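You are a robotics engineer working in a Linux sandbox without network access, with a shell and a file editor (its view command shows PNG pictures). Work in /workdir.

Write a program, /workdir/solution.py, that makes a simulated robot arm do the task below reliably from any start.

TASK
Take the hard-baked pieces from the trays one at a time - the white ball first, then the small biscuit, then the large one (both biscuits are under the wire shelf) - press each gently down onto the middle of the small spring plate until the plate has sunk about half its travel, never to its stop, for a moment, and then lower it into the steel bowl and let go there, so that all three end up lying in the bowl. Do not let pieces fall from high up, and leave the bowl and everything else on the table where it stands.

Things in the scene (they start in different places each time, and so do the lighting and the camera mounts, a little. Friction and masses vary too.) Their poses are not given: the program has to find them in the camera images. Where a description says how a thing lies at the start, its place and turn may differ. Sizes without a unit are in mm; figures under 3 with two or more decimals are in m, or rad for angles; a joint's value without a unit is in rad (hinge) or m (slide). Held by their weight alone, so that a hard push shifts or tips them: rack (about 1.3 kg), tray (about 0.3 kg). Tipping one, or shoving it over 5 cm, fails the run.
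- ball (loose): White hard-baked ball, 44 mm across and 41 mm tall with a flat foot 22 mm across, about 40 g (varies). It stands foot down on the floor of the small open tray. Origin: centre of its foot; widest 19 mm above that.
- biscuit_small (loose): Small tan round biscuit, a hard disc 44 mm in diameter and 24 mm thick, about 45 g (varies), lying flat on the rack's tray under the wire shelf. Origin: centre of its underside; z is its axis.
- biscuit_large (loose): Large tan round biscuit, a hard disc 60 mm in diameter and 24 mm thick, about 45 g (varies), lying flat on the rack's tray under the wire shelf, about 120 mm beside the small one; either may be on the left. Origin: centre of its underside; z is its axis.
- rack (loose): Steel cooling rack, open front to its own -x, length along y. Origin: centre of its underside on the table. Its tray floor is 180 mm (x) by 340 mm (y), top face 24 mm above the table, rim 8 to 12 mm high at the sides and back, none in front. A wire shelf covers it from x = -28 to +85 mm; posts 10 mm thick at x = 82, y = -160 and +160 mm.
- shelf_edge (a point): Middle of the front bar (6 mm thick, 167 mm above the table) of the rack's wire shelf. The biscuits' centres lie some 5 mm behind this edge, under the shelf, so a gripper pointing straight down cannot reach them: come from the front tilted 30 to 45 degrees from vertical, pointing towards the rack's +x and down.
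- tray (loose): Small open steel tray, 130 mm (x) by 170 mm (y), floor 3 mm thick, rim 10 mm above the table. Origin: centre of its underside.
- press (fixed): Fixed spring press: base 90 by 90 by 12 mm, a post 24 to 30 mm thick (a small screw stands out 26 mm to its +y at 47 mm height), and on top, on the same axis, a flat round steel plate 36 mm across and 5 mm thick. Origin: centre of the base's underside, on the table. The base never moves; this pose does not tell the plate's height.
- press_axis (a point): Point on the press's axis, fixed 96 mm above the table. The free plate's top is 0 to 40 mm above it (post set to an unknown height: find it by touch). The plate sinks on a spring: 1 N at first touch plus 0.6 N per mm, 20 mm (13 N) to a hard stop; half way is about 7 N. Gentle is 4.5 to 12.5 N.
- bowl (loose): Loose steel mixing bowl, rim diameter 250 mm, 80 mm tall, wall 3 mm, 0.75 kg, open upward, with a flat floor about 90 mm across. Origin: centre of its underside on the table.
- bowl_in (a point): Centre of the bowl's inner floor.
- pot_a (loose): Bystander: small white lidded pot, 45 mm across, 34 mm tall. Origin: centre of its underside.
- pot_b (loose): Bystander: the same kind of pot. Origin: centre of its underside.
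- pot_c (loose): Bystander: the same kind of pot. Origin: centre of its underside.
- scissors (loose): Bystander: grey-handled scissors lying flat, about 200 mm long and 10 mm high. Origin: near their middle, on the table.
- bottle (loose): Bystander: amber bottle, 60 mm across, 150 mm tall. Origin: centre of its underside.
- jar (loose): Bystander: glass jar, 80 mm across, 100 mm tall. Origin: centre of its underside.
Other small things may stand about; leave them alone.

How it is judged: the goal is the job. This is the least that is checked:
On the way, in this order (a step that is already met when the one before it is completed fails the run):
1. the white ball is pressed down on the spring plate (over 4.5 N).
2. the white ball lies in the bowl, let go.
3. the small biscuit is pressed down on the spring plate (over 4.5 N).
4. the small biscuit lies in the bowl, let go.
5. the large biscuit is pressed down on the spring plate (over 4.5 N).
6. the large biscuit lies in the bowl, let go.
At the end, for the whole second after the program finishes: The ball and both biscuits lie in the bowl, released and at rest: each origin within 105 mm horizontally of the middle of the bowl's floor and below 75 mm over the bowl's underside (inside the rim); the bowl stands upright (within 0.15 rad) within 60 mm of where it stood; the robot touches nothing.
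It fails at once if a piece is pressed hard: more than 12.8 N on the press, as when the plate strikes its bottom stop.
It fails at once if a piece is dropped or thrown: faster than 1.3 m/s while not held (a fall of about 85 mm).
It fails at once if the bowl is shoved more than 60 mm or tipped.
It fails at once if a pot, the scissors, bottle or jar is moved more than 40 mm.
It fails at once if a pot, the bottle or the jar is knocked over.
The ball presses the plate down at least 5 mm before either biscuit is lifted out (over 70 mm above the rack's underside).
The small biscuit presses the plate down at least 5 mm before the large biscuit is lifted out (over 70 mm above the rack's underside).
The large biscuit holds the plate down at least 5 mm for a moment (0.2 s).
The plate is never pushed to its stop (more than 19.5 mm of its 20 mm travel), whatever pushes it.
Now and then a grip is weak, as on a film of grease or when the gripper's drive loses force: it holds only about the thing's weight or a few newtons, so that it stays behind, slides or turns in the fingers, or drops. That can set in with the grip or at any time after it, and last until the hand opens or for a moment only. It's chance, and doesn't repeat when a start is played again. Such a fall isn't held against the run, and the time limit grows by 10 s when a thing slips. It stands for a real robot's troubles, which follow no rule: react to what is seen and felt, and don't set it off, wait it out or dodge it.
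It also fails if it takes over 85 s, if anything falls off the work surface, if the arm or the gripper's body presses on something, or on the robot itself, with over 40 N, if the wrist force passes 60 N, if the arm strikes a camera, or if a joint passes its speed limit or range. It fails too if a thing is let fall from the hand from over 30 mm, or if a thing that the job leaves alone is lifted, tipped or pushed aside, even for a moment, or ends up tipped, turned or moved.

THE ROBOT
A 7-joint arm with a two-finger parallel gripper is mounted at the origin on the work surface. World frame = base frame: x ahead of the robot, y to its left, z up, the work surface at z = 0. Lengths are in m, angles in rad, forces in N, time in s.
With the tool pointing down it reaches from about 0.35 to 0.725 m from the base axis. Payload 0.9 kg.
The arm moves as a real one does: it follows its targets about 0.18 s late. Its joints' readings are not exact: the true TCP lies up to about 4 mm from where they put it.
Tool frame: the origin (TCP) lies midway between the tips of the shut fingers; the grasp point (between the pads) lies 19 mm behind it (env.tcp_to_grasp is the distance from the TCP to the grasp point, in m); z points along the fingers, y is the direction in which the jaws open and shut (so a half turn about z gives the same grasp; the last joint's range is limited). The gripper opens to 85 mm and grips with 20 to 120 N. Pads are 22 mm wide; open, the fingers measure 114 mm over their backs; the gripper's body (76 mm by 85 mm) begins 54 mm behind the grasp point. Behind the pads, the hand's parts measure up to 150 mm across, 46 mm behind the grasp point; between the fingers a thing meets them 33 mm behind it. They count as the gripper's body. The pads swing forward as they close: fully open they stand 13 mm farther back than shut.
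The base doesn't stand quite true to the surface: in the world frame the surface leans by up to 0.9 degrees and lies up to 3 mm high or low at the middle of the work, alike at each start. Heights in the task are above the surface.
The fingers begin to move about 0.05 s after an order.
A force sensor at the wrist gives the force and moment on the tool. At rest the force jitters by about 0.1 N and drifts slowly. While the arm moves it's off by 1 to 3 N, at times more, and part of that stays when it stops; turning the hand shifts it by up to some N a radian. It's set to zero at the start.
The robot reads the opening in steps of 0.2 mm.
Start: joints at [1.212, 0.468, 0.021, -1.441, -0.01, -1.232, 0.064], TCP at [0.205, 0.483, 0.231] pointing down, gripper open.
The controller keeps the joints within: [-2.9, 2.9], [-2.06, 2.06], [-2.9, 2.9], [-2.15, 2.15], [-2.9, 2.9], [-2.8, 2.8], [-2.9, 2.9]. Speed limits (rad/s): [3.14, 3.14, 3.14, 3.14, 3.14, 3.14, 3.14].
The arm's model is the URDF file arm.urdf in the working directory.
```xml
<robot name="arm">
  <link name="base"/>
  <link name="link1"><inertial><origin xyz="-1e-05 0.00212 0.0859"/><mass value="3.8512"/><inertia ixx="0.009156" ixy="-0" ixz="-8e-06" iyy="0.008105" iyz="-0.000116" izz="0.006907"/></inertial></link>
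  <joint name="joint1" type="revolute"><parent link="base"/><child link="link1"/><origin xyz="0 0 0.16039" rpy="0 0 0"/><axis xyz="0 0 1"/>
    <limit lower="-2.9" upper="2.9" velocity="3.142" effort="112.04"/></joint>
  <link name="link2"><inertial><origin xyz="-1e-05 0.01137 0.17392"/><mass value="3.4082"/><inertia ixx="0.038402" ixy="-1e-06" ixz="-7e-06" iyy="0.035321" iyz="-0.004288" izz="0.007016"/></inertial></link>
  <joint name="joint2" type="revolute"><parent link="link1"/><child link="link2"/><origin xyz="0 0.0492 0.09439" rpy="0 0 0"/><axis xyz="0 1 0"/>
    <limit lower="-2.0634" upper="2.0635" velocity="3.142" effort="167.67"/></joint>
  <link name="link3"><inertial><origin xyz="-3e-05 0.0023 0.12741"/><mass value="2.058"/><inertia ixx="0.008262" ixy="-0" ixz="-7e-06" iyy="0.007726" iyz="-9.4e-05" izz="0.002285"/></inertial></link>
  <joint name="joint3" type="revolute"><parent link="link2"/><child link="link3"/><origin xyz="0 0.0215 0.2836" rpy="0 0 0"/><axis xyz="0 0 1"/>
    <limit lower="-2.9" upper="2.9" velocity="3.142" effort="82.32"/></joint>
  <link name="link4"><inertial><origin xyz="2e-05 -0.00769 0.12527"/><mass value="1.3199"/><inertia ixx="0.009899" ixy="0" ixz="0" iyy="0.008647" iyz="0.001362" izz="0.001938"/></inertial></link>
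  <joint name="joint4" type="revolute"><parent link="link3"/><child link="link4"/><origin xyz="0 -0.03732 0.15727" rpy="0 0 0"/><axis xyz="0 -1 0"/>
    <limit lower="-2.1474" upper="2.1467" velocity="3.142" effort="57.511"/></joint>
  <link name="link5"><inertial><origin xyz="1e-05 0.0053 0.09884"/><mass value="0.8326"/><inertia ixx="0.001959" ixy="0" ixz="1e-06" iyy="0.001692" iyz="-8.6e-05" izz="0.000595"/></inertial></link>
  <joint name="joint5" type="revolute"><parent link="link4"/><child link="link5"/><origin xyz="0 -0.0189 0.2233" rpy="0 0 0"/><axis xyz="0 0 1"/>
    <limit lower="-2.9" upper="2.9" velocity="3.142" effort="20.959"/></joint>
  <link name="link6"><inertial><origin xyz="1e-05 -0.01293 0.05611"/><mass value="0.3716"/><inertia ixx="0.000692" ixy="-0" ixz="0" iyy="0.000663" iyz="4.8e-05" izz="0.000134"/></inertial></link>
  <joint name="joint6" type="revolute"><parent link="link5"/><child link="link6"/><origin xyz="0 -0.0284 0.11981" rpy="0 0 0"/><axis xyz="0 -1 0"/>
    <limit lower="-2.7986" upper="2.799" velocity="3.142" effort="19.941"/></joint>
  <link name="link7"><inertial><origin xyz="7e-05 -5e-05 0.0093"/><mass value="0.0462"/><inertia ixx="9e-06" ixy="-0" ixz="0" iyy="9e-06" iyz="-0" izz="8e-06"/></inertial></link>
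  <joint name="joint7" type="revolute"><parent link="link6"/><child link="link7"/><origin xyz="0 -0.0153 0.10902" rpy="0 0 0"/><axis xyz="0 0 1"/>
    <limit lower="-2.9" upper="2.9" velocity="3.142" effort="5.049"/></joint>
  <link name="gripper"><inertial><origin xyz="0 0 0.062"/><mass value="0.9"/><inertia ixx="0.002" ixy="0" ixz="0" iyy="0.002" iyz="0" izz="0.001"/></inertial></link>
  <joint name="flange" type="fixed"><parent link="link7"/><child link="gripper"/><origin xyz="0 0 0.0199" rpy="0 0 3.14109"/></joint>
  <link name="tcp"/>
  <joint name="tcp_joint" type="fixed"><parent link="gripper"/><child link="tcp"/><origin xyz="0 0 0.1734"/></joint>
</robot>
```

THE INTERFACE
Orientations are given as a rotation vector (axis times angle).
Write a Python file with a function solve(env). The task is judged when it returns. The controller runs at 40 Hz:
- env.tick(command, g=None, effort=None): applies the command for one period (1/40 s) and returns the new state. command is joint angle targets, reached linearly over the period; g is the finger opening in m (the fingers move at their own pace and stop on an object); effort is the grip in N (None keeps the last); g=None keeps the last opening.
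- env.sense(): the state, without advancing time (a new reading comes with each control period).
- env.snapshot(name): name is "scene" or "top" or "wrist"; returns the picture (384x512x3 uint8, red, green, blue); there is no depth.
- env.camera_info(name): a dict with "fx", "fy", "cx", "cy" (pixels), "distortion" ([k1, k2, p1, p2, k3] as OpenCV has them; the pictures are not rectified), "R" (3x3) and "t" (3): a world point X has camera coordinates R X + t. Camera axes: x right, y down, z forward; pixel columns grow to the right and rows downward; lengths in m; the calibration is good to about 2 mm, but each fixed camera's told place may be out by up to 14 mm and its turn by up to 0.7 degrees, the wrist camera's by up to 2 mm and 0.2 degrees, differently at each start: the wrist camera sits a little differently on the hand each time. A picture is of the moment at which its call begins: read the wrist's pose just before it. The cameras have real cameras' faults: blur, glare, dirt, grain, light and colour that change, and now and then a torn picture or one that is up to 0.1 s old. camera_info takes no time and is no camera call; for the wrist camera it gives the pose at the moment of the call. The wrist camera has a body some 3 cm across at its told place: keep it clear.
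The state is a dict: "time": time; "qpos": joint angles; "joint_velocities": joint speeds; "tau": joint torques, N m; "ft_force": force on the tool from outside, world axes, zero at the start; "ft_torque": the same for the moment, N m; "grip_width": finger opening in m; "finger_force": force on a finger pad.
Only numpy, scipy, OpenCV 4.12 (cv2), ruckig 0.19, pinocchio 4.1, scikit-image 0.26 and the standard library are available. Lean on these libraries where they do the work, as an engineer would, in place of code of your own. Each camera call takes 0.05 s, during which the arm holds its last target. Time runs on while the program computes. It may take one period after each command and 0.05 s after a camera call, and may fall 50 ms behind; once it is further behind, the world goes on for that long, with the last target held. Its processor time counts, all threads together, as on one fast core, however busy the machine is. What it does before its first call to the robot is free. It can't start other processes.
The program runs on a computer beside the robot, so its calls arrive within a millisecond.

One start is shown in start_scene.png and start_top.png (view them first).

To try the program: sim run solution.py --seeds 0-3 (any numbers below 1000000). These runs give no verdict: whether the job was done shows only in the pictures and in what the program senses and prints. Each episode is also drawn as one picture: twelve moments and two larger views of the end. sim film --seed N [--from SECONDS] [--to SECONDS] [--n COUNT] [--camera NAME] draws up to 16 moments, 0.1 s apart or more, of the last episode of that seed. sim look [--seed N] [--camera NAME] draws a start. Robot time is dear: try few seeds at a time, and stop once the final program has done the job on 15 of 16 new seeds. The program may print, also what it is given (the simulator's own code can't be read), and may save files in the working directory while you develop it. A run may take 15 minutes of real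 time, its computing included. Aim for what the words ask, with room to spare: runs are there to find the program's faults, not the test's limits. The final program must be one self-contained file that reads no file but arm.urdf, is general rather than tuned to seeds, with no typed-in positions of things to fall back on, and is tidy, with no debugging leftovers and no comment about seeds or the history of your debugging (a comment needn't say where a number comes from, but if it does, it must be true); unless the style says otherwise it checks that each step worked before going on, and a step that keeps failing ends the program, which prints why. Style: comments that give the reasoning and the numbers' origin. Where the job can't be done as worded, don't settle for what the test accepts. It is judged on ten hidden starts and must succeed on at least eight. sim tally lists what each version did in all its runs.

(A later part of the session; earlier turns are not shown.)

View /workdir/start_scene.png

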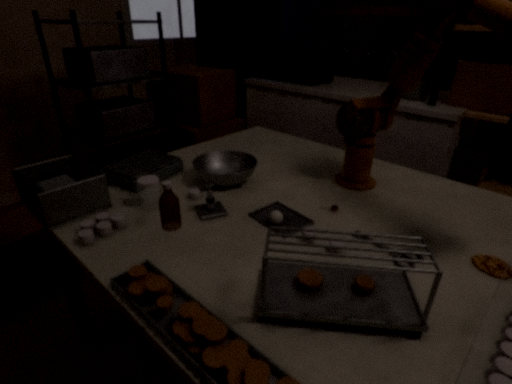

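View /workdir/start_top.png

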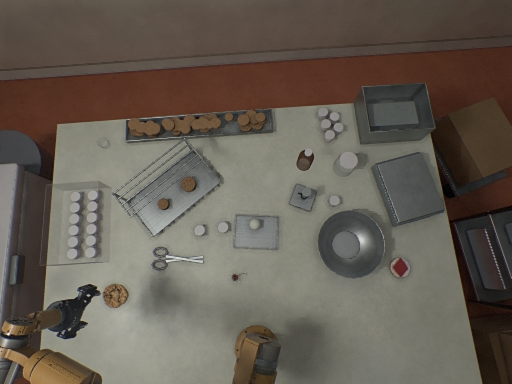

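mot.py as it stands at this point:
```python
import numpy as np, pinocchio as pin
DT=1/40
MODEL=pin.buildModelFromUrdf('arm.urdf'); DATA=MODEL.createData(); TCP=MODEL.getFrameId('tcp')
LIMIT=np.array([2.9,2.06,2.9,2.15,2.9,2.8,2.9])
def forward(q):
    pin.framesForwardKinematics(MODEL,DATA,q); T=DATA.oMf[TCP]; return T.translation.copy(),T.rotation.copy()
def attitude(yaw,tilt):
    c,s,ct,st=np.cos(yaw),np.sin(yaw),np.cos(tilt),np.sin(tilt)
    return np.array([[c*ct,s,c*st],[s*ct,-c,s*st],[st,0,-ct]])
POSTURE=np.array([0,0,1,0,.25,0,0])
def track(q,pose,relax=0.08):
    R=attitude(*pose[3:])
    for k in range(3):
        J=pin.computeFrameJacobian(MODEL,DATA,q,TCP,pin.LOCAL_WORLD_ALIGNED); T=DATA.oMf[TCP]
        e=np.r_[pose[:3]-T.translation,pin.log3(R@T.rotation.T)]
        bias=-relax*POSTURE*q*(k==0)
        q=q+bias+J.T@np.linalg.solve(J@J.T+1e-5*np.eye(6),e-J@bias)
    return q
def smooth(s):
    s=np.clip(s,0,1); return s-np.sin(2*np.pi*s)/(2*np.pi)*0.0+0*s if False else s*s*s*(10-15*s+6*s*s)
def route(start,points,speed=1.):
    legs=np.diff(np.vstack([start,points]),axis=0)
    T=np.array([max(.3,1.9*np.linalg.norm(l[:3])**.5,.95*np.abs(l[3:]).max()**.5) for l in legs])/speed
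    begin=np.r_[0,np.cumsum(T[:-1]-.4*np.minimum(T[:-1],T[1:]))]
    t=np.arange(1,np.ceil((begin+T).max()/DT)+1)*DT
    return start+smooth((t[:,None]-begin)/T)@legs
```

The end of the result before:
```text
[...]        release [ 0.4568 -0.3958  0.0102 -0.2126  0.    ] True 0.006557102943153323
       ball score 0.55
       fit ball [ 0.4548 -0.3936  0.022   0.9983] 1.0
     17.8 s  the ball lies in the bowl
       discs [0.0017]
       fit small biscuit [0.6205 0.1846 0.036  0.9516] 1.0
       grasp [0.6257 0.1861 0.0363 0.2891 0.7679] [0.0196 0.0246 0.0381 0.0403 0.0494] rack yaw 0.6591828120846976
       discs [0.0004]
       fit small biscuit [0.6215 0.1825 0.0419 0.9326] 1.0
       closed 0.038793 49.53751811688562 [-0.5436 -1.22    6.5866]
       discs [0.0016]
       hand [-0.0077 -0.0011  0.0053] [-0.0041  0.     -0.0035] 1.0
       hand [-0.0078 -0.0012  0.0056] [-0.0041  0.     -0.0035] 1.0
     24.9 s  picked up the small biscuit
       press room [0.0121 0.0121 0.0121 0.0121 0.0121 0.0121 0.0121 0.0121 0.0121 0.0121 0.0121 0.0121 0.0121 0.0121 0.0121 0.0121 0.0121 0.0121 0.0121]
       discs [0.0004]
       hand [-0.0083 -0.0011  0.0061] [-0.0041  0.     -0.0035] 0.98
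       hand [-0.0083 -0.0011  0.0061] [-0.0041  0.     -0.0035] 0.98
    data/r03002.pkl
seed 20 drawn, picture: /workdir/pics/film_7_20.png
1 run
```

View /workdir/pics/film_7_20.png

```bash
cd /workdir; cat > show.py <<'E'
import sys,pickle,numpy as np,cv2
from mot import forward
np.set_printoptions(precision=1,suppress=True,linewidth=160,floatmode='fixed')
S=pickle.load(open(f'data/r{sys.argv[1]}.pkl','rb'))
if len(sys.argv)==2:
    ims=[]
    for n,i,s,im in S['shots']:
        o=np.median(im,0).astype('u1')[...,::-1].copy(); cv2.putText(o,'%.1f'%s['time'],(5,25),0,.8,(0,255,0),2); ims.append(cv2.resize(o,None,fx=.75,fy=.75,interpolation=cv2.INTER_AREA))
    while len(ims)%5: ims.append(ims[0]*0)
    cv2.imwrite('m0.png',np.vstack([np.hstack(ims[i:i+5]) for i in range(0,len(ims),5)]))
else:
    a,b=map(float,sys.argv[2:4]); st=int(sys.argv[4]) if len(sys.argv)>4 else 2
    for q,g,s in [l for l in S['log'] if a<=l[2]['time']<=b][::st]:
        print('%.2f'%s['time'],forward(q)[0]*1e3,(forward(s['qpos'])[0]-forward(q)[0])*1e3,s['ft_force'],'w%.1f f%.0f'%(s['grip_width']*1e3,s['finger_force']))
E
python show.py 03002; python show.py 03002 6 8 2; echo; python show.py 03002 9.8 12.5 3; echo;python show.py 03002 15 16.8 2; echo; python show.py 03002 22.3 24 3; echo; python show.py 03002 26.5 30 3
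```

View /workdir/m0.png

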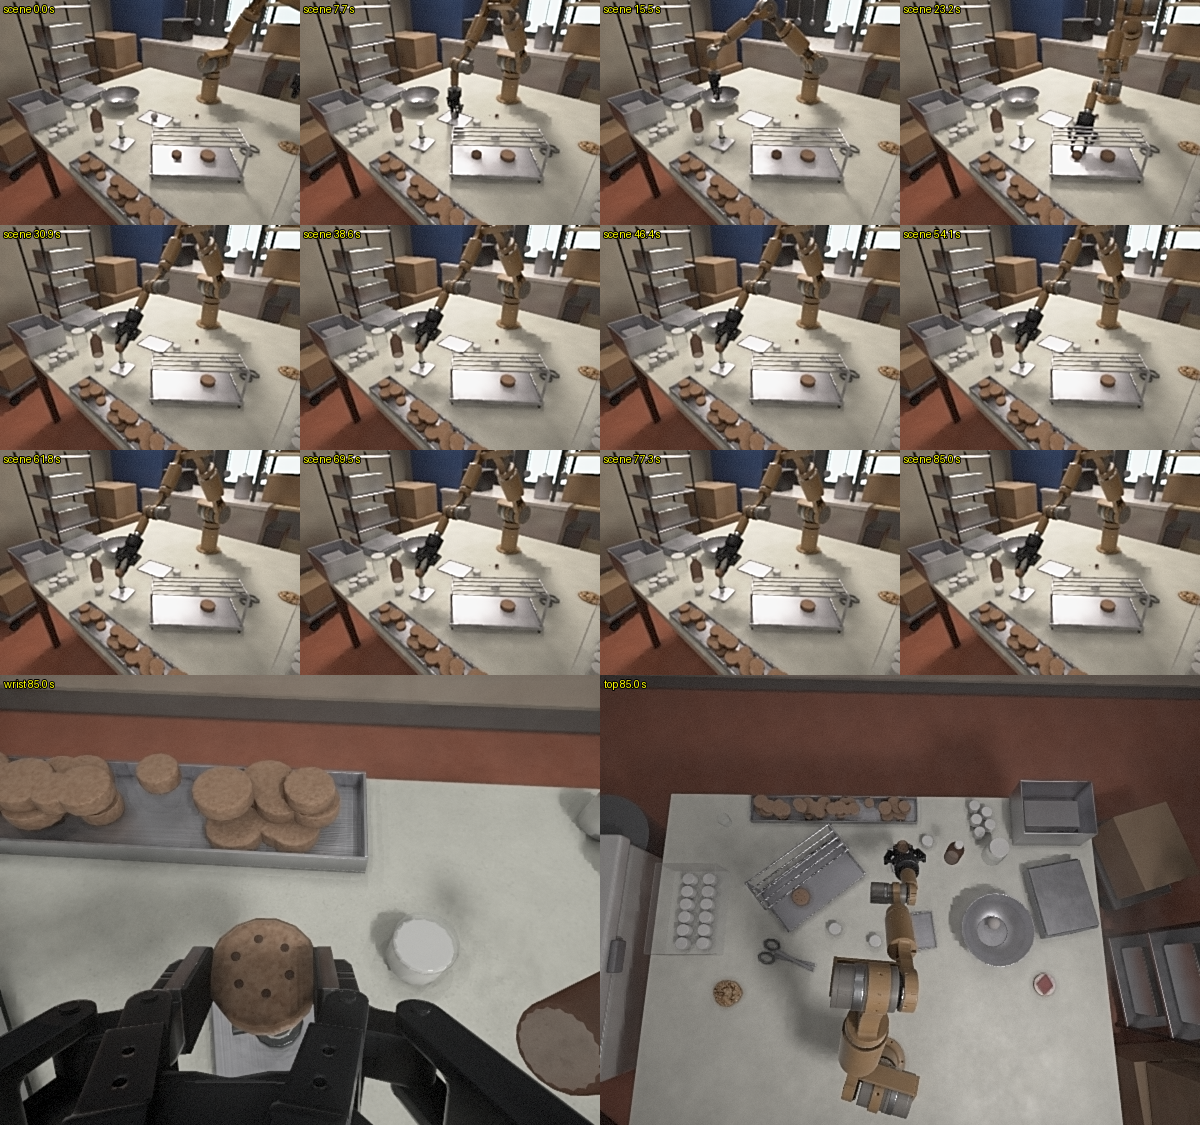

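```text
6.02 [ 431.0 -106.3   78.3] [ 0.1 -0.1  2.1] [ 2.6 -1.6 -0.1] w67.9 f0
6.07 [ 431.1 -106.1   72.8] [ 0.1 -0.3  7.3] [ 2.9 -1.7  0.4] w67.9 f0
6.12 [ 431.3 -105.7   63.6] [ 0.2 -0.7 15.3] [ 2.9 -0.7  0.8] w67.9 f0
6.17 [ 431.5 -105.3   52.1] [ 0.4 -1.1 23.8] [ 3.2 -1.4  2.6] w67.9 f0
6.22 [ 431.7 -104.8   40.1] [ 0.6 -1.3 30.3] [ 3.4 -1.5  2.7] w67.9 f0
6.27 [ 431.9 -104.5   29.8] [ 0.7 -1.4 32.8] [ 3.4 -0.3  1.7] w67.9 f0
6.32 [ 432.0 -104.2   22.8] [ 0.5 -1.3 30.5] [ 2.4 -0.1  1.0] w67.9 f0
6.37 [ 432.0 -104.1   18.9] [ 0.2 -1.0 24.8] [ 1.9 -0.1  1.0] w67.9 f0
6.42 [ 432.0 -104.1   17.1] [-0.2 -0.6 18.0] [ 2.7 -1.5  0.5] w67.9 f0
6.47 [ 432.0 -104.1   15.8] [-0.6 -0.2 12.5] [ 3.0 -2.5 -0.8] w67.9 f0
6.52 [ 432.0 -104.1   15.3] [-0.8 -0.0  8.2] [ 3.1 -1.2 -0.7] w67.9 f0
6.57 [ 432.0 -104.1   15.3] [-0.7 -0.0  5.0] [ 2.9 -2.4 -1.3] w67.9 f0
6.62 [ 432.0 -104.1   15.3] [-0.5 -0.0  3.0] [ 2.7 -1.1 -0.3] w67.9 f0
6.67 [ 432.0 -104.1   15.3] [-0.2 -0.0  1.9] [ 3.0 -1.3 -0.0] w67.9 f0
6.72 [ 432.0 -104.1   15.3] [ 0.0 -0.1  1.4] [ 2.7 -1.1  0.1] w67.9 f0
6.77 [ 432.0 -104.1   15.3] [ 0.2 -0.1  1.0] [ 2.8 -1.2  0.2] w67.9 f0
6.82 [ 432.0 -104.1   15.3] [ 0.3 -0.1  0.8] [ 2.9 -1.2  0.1] w67.9 f0
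6.87 [ 432.0 -104.1   15.3] [ 0.3 -0.1  0.7] [ 2.9 -1.5  0.1] w65.6 f0
6.92 [ 432.0 -104.1   15.3] [ 0.3 -0.1  0.5] [ 3.0 -1.4 -0.1] w58.7 f0
6.97 [ 432.0 -104.1   15.3] [ 0.2 -0.0  0.4] [ 2.7 -1.6  0.2] w51.1 f0
7.02 [ 432.0 -104.1   15.3] [ 0.2 -0.1  0.3] [ 2.6 -2.1  0.8] w43.6 f0
7.07 [ 432.0 -104.1   15.3] [ 0.4 -0.2  0.5] [ 1.1  1.1 23.8] w41.3 f48
7.12 [ 432.0 -104.1   15.3] [ 0.4 -0.2  0.5] [ 1.1  1.4 25.1] w41.3 f48
7.17 [ 432.0 -104.1   15.3] [ 0.4 -0.2  0.5] [ 1.0  1.4 25.0] w41.3 f48
7.37 [ 432.0 -104.1   15.7] [ 0.4 -0.2  0.0] [ 1.0  1.5 25.0] w41.3 f48
7.42 [ 432.0 -104.1   17.8] [ 0.4 -0.2 -2.0] [ 1.0  1.5 25.0] w41.3 f48
7.47 [ 432.0 -104.1   20.8] [ 0.4 -0.2 -5.0] [ 1.5  1.5 20.8] w41.3 f48
7.52 [ 432.0 -104.1   24.7] [ 0.3 -0.1 -8.7] [ 3.7 -1.7  1.7] w41.1 f50
7.57 [ 432.0 -104.1   22.6] [-0.6  0.1 -5.9] [ 3.3 -2.0 -1.3] w41.1 f50
7.62 [ 432.0 -104.1   16.6] [-1.5  0.3  1.5] [ 3.1 -1.8 -0.8] w41.1 f50
7.67 [ 432.0 -104.1   15.3] [-1.4  0.3  3.3] [ 3.5 -1.6  0.1] w41.1 f50
7.72 [ 432.0 -104.1   15.4] [-1.2  0.3  3.3] [ 2.6 -1.2 -0.3] w41.1 f50
7.77 [ 432.0 -104.1   16.6] [-0.4  0.1  1.9] [ 2.7 -0.9  0.0] w41.1 f50
7.82 [ 432.0 -104.1   20.5] [ 0.0  0.0 -2.5] [ 3.3 -1.0 -0.3] w41.1 f50
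7.87 [ 432.0 -104.1   28.1] [  0.1   0.0 -10.1] [ 3.4 -1.0 -0.2] w41.1 f50
7.92 [ 432.0 -104.1   39.6] [ -0.6   0.1 -21.2] [ 3.0 -1.1 -1.0] w41.1 f50
7.97 [ 432.0 -104.1   54.9] [ -2.6   0.5 -33.4] [ 2.2 -0.1 -1.5] w41.1 f50

9.94 [697.2 -70.8 155.2] [ 0.1 -0.0  0.3] [ 2.8 -1.0 -0.2] w41.1 f51
10.02 [697.2 -70.8 155.2] [ 0.0 -0.0  0.2] [ 2.8 -1.1 -0.2] w41.1 f51
10.09 [697.2 -70.8 155.2] [ 0.0 -0.0  0.1] [ 2.9 -1.2 -0.3] w41.1 f51
10.17 [697.2 -70.8 153.9] [ 0.0 -0.0  1.3] [ 2.6 -1.1 -0.1] w41.1 f51
10.24 [697.2 -70.8 152.1] [0.1 0.1 2.9] [ 2.8 -1.2  0.2] w41.1 f51
10.32 [697.2 -70.8 150.2] [0.1 0.0 3.7] [ 3.0 -1.6 -0.0] w41.1 f51
10.39 [697.2 -70.8 148.3] [ 0.0 -0.1  3.9] [ 2.8 -1.9  0.5] w41.1 f51
10.47 [697.2 -70.8 146.4] [-0.0 -0.0  4.0] [ 2.6 -1.7  0.1] w41.1 f51
10.54 [697.2 -70.8 144.6] [-0.0 -0.0  4.0] [ 3.0 -1.4 -0.6] w41.1 f51
10.62 [697.2 -70.8 142.7] [-0.0  0.0  4.0] [ 2.5 -1.0 -0.4] w41.1 f51
10.69 [697.2 -70.8 140.8] [-0.0  0.0  4.1] [ 2.9 -1.0 -0.5] w41.1 f51
10.77 [697.2 -70.8 138.9] [-0.0  0.0  4.1] [ 3.0 -0.9  0.3] w41.1 f51
10.84 [697.2 -70.8 137.1] [-0.0  0.0  4.1] [ 2.3 -0.8  0.0] w41.1 f51
10.92 [697.2 -70.8 135.2] [-0.0  0.0  4.1] [ 2.5 -0.6 -0.3] w41.1 f51
10.99 [697.2 -70.8 133.3] [-0.0  0.0  4.1] [ 2.8 -1.5 -0.6] w41.1 f51
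11.07 [697.2 -70.8 131.4] [0.0 0.0 4.1] [ 2.3 -1.3 -0.7] w41.1 f51
11.14 [697.2 -70.8 129.6] [ 0.0 -0.0  4.2] [ 2.3 -0.9  0.9] w41.1 f51
11.22 [697.2 -70.8 127.7] [ 0.1 -0.0  4.6] [ 1.9 -0.8  2.6] w41.1 f51
11.29 [697.2 -70.8 125.8] [ 0.2 -0.1  4.8] [ 1.7 -1.0  3.3] w41.1 f51
11.37 [697.2 -70.8 125.1] [ 0.3 -0.1  3.9] [ 2.0 -0.6  4.1] w41.1 f51
11.44 [697.2 -70.8 124.6] [ 0.3 -0.1  2.9] [ 2.5 -1.3  4.6] w41.1 f51
11.52 [697.2 -70.8 124.0] [ 0.3 -0.1  2.4] [ 2.2 -0.9  5.7] w41.1 f51
11.59 [697.2 -70.8 124.1] [ 0.3 -0.1  1.6] [ 2.1 -0.9  5.7] w41.1 f51
11.67 [697.2 -70.8 123.9] [ 0.3 -0.1  1.4] [ 2.1 -0.5  6.1] w41.1 f51
11.74 [697.2 -70.8 124.0] [ 0.4 -0.1  1.1] [ 1.9 -0.5  6.2] w41.1 f51
11.82 [697.2 -70.8 124.0] [ 0.3 -0.1  1.1] [ 1.7 -0.2  6.2] w41.1 f51
11.89 [697.2 -70.8 123.9] [ 0.3 -0.1  1.1] [ 1.6 -0.3  6.1] w41.1 f51
11.97 [697.2 -70.8 123.8] [ 0.3 -0.1  1.2] [ 1.7 -0.3  6.3] w41.1 f51
12.04 [697.2 -70.8 123.9] [ 0.4 -0.1  1.0] [ 1.6 -0.5  6.2] w41.1 f51
12.12 [697.2 -70.8 123.9] [ 0.3 -0.1  1.0] [ 1.6 -0.5  6.4] w41.1 f51
12.19 [697.2 -70.8 123.9] [ 0.3 -0.1  1.0] [ 1.6 -0.5  6.1] w41.1 f51
12.42 [697.2 -70.8 125.7] [ 0.3 -0.1 -0.8] [ 1.7 -0.6  6.1] w41.1 f51
12.49 [697.2 -70.8 134.8] [ 0.3 -0.1 -9.9] [ 1.6 -0.5  6.3] w41.1 f51

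15.02 [ 456.2 -395.3  164.3] [-16.3  14.1  35.0] [ 4.2 -2.7  0.1] w41.1 f51
15.07 [ 456.8 -395.7  145.8] [-11.6  10.0  45.7] [ 4.3 -2.6  3.3] w41.1 f51
15.12 [ 456.8 -395.8  125.4] [-7.2  6.1 55.2] [ 1.3 -3.6 -1.0] w41.1 f51
15.17 [ 456.8 -395.8  104.1] [-3.1  3.0 63.2] [ 0.1 -4.1  1.3] w41.1 f51
15.22 [ 456.8 -395.8   83.3] [ 0.1  0.8 68.2] [ 3.9 -3.8  1.0] w41.1 f51
15.27 [ 456.8 -395.8   64.1] [ 1.3 -0.8 69.2] [ 5.0 -1.8 -2.1] w41.1 f51
15.32 [ 456.8 -395.8   47.7] [ 1.4 -2.0 66.5] [ 2.9 -0.5  0.2] w41.1 f51
15.37 [ 456.8 -395.8   34.7] [ 1.4 -2.4 60.3] [ 3.6 -1.8  1.6] w41.1 f51
15.42 [ 456.8 -395.8   25.7] [ 1.3 -2.3 51.3] [ 6.0 -1.4  1.0] w41.1 f51
15.47 [ 456.8 -395.8   20.5] [ 1.1 -2.1 40.5] [ 3.5 -0.7 -0.8] w41.1 f50
15.52 [ 456.8 -395.8   18.4] [ 0.9 -1.7 29.3] [ 3.0 -0.4 -1.3] w41.1 f50
15.57 [ 456.8 -395.8   18.2] [ 0.6 -1.5 19.6] [ 2.9  0.2 -3.0] w41.1 f50
15.62 [ 456.8 -395.8   18.2] [ 0.4 -1.3 12.8] [ 3.1 -1.3 -2.3] w41.1 f50
15.67 [ 456.8 -395.8   18.2] [ 0.4 -1.3  8.5] [ 3.8 -2.2 -1.6] w41.1 f50
15.72 [ 456.8 -395.8   18.2] [ 0.4 -1.4  5.9] [ 3.0 -1.4 -1.0] w41.1 f50
15.77 [ 456.8 -395.8   18.2] [ 0.5 -1.4  4.4] [ 2.9 -1.5 -0.3] w41.1 f50
15.82 [ 456.8 -395.8   18.2] [ 0.6 -1.2  3.4] [ 3.3 -0.8 -0.7] w41.1 f50
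15.87 [ 456.8 -395.8   18.2] [ 0.6 -1.0  2.7] [ 3.1 -0.9 -0.2] w41.1 f50
15.92 [ 456.8 -395.8   18.2] [ 0.6 -0.8  2.1] [ 2.9 -1.0  0.1] w41.1 f50
15.97 [ 456.8 -395.8   18.2] [ 0.6 -0.6  1.6] [ 3.0 -1.3  0.1] w41.1 f50
16.02 [ 456.8 -395.8   18.2] [ 0.5 -0.4  1.2] [ 2.8 -1.3 -0.5] w41.1 f50
16.07 [ 456.8 -395.8   18.2] [ 0.4 -0.3  1.0] [ 2.8 -1.0 -0.5] w41.1 f50
16.12 [ 456.8 -395.8   18.2] [ 0.4 -0.2  0.7] [ 3.0 -1.1 -0.1] w41.1 f50
16.17 [ 456.8 -395.8   18.2] [ 0.3 -0.2  0.5] [ 3.1 -1.1 -0.5] w41.1 f51
16.22 [ 456.8 -395.8   18.2] [ 0.2 -0.1  0.4] [ 3.3 -1.1 -0.4] w41.1 f50
16.27 [ 456.8 -395.8   17.3] [ 0.2 -0.1  1.2] [ 3.1 -1.2 -0.0] w41.1 f51
16.32 [ 456.8 -395.8   16.4] [ 0.2 -0.1  1.9] [ 2.7 -1.3  0.0] w41.1 f51
16.37 [ 456.8 -395.8   15.5] [ 0.2 -0.1  2.4] [ 3.1 -1.5 -0.3] w41.1 f51
16.42 [ 456.8 -395.8   14.6] [ 0.2 -0.1  2.7] [ 3.2 -2.1 -0.2] w41.1 f51
16.47 [ 456.8 -395.8   13.7] [ 0.1 -0.1  2.9] [ 2.8 -1.4 -0.6] w41.1 f51
16.52 [ 456.8 -395.8   16.8] [ 0.1 -0.2 -0.5] [ 2.7  0.6 14.1] w41.1 f52
16.57 [ 456.8 -395.8   16.8] [ 0.1 -0.1 -0.5] [ 2.9 -0.1 11.2] w41.1 f52
16.62 [ 456.8 -395.8   16.8] [ 0.0  0.1 -0.9] [ 3.7 -1.6  0.9] w47.1 f0
16.67 [ 456.8 -395.8   16.8] [-0.1  0.1 -1.0] [ 3.3 -1.3  0.6] w54.2 f0
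16.72 [ 456.8 -395.8   17.2] [-0.1  0.1 -1.5] [ 3.1 -1.3  0.4] w56.0 f0
16.77 [ 456.8 -395.8   20.2] [-0.1  0.2 -4.4] [ 2.9 -1.3  0.3] w56.0 f0

22.32 [619.1 182.1  50.7] [-23.9  -5.2  15.5] [ 3.0 -0.3  1.1] w67.9 f0
22.39 [625.0 183.6  47.1] [-18.7  -4.3  11.5] [ 1.5 -1.6  1.5] w67.9 f0
22.47 [626.6 184.1  44.8] [-11.9  -2.6   7.2] [ 2.6 -1.2  1.2] w67.9 f0
22.54 [626.7 184.1  42.9] [-6.6 -1.1  4.4] [ 0.2 -0.6  2.9] w67.9 f0
22.62 [626.7 184.1  42.2] [-3.5 -0.4  2.4] [ 1.4 -0.4  1.2] w67.9 f0
22.69 [626.7 184.1  42.2] [-1.8 -0.1  1.0] [ 0.7 -0.8  0.6] w67.9 f0
22.77 [626.7 184.1  42.2] [-0.8  0.0  0.5] [ 0.9 -1.3  1.3] w67.9 f0
22.84 [626.7 184.1  42.2] [-0.2  0.1  0.6] [ 0.8 -0.8  1.4] w67.9 f0
22.92 [626.7 184.1  42.2] [0.0 0.2 0.6] [ 1.0 -0.9  0.9] w67.9 f0
22.99 [626.7 184.1  42.2] [0.1 0.2 0.5] [ 0.7 -0.6  1.2] w62.1 f0
23.07 [626.7 184.1  42.2] [0.1 0.2 0.4] [ 1.2 -0.8  1.0] w51.1 f0
23.14 [626.7 184.1  42.2] [0.4 0.2 0.7] [ 1.7 -0.3  5.4] w40.3 f52
23.22 [626.7 184.1  42.2] [0.5 0.2 0.8] [-0.2 -1.2  5.7] w39.0 f50
23.29 [626.7 184.1  42.2] [0.6 0.2 0.8] [-0.5 -1.2  6.6] w38.8 f50
23.52 [626.7 184.1  42.2] [0.6 0.2 0.8] [-0.9 -1.1  7.0] w38.6 f49
23.59 [626.7 184.1  44.0] [ 0.6  0.2 -1.0] [-1.0 -0.9  7.0] w38.6 f49
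23.67 [626.6 184.1  47.8] [ 0.6  0.2 -4.8] [-1.0 -0.4  6.9] w38.6 f49
23.74 [624.7 183.5  51.3] [ 2.0  0.6 -8.2] [ 0.7 -0.8  2.7] w38.6 f50
23.82 [618.5 181.7  55.3] [  5.7   1.7 -11.8] [ 1.0 -0.8 -0.1] w38.6 f50
23.89 [608.0 178.5  61.9] [ 11.6   3.8 -16.7] [ 0.5 -1.0 -0.4] w38.6 f50
23.97 [594.7 174.6  70.2] [ 17.9   5.6 -21.9] [ 1.8 -0.8 -0.5] w38.4 f50

26.52 [702.6 -70.4 149.1] [ 0.5 -0.0  1.7] [ 1.5 -1.1  0.6] w38.4 f50
26.59 [702.6 -70.4 149.1] [0.4 0.0 1.1] [ 1.2 -1.2  0.7] w38.4 f50
26.82 [702.6 -70.4 149.1] [0.1 0.0 0.3] [ 1.2 -1.1  0.9] w38.4 f50
26.89 [702.6 -70.4 149.1] [0.1 0.0 0.2] [ 1.1 -0.8  1.1] w38.4 f50
26.97 [702.6 -70.4 149.1] [ 0.1 -0.0  0.1] [ 1.2 -0.7  1.2] w38.4 f50
27.04 [702.6 -70.4 147.9] [ 0.0 -0.0  1.3] [ 1.2 -0.7  1.0] w38.4 f50
27.12 [702.6 -70.4 146.0] [ 0.1 -0.0  2.9] [ 1.4 -0.7  1.2] w38.4 f50
27.19 [702.6 -70.4 144.1] [0.1 0.0 3.7] [ 1.0 -0.8  1.2] w38.4 f50
27.27 [702.6 -70.4 142.2] [-0.0  0.1  3.9] [ 1.0 -1.6  0.8] w38.4 f50
27.34 [702.6 -70.4 140.4] [-0.1  0.1  3.9] [ 1.2 -1.2  1.0] w38.4 f50
27.42 [702.6 -70.4 138.5] [-0.1  0.0  3.9] [ 0.4 -0.8  1.4] w38.4 f50
27.49 [702.6 -70.4 136.6] [-0.1  0.0  4.0] [ 0.8 -0.7  1.2] w38.4 f50
27.57 [702.6 -70.4 134.7] [ 0.1 -0.0  4.2] [ 0.6 -0.3  1.8] w38.4 f50
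27.64 [702.6 -70.4 132.9] [ 0.4 -0.1  4.6] [ 0.2 -0.6  2.7] w38.4 f50
27.72 [702.6 -70.4 131.0] [ 0.6 -0.1  5.0] [ 0.7 -0.7  4.0] w38.4 f51
27.79 [702.6 -70.4 129.3] [ 0.7 -0.1  5.0] [ 0.5 -0.1  4.8] w38.4 f51
27.87 [702.6 -70.4 128.8] [ 0.8 -0.2  3.8] [0.3 0.1 5.5] w38.4 f51
27.94 [702.6 -70.4 128.2] [ 0.8 -0.2  3.0] [-0.2 -0.4  6.2] w38.4 f51
28.02 [702.6 -70.4 128.1] [ 0.8 -0.2  2.3] [ 0.4 -0.2  7.0] w38.4 f51
28.09 [702.6 -70.4 128.4] [ 0.8 -0.2  1.5] [ 0.0 -0.6  7.3] w38.4 f51
28.17 [702.6 -70.4 128.5] [ 0.9 -0.2  1.2] [-0.4 -0.7  7.4] w38.4 f51
28.24 [702.6 -70.4 128.6] [ 0.9 -0.2  1.1] [ 0.0 -0.7  7.3] w38.4 f51
28.32 [702.6 -70.4 128.5] [ 0.9 -0.2  1.3] [-0.1 -0.4  7.3] w38.4 f51
28.39 [702.6 -70.4 128.4] [ 0.9 -0.2  1.3] [-0.0 -0.4  7.5] w38.4 f51
28.47 [702.6 -70.4 128.6] [ 0.9 -0.2  1.1] [-0.1 -0.4  7.3] w38.4 f51
28.54 [702.6 -70.4 128.4] [ 0.9 -0.3  1.3] [-0.1 -0.5  7.4] w38.4 f51
28.62 [702.6 -70.4 128.5] [ 0.9 -0.2  1.2] [-0.1 -0.6  7.3] w38.4 f51
28.69 [702.6 -70.4 128.5] [ 0.9 -0.2  1.2] [-0.2 -0.6  7.4] w38.4 f51
28.77 [702.6 -70.4 128.5] [ 0.9 -0.3  1.2] [-0.2 -0.6  7.4] w38.4 f51
28.84 [702.6 -70.4 128.5] [ 0.9 -0.3  1.1] [-0.2 -0.6  7.2] w38.4 f51
28.92 [702.6 -70.4 128.4] [ 0.9 -0.3  1.3] [-0.2 -0.6  7.3] w38.4 f51
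28.99 [702.6 -70.4 128.4] [ 0.9 -0.3  1.2] [ 0.0 -0.6  7.3] w38.4 f51
29.07 [702.6 -70.4 128.5] [ 0.9 -0.3  1.2] [-0.3 -0.6  7.4] w38.4 f51
29.14 [702.6 -70.4 128.5] [ 0.9 -0.3  1.1] [-0.3 -0.5  7.2] w38.4 f51
29.22 [702.6 -70.4 128.4] [ 0.9 -0.3  1.3] [-0.1 -0.6  7.3] w38.4 f51
29.29 [702.6 -70.4 128.4] [ 0.9 -0.3  1.3] [-0.2 -0.4  7.4] w38.4 f51
29.37 [702.6 -70.4 128.5] [ 0.9 -0.3  1.2] [-0.3 -0.6  7.2] w38.4 f51
29.44 [702.6 -70.4 128.4] [ 0.9 -0.3  1.2] [-0.3 -0.5  7.4] w38.4 f51
29.52 [702.6 -70.4 128.4] [ 0.9 -0.3  1.2] [-0.2 -0.4  7.5] w38.4 f51
29.59 [702.6 -70.4 128.4] [ 0.9 -0.3  1.3] [-0.3 -0.4  7.1] w38.4 f51
29.67 [702.6 -70.4 128.3] [ 0.9 -0.3  1.4] [-0.3 -0.4  7.3] w38.4 f51
29.74 [702.6 -70.4 128.4] [ 0.9 -0.3  1.3] [-0.2 -0.2  7.2] w38.4 f51
29.82 [702.6 -70.4 128.4] [ 0.9 -0.4  1.3] [-0.2 -0.4  7.4] w38.4 f51
29.89 [702.6 -70.4 128.5] [ 0.9 -0.4  1.1] [-0.2 -0.4  7.4] w38.4 f51
29.97 [702.6 -70.4 128.6] [ 0.9 -0.4  1.1] [-0.3 -0.6  7.3] w38.4 f51
```

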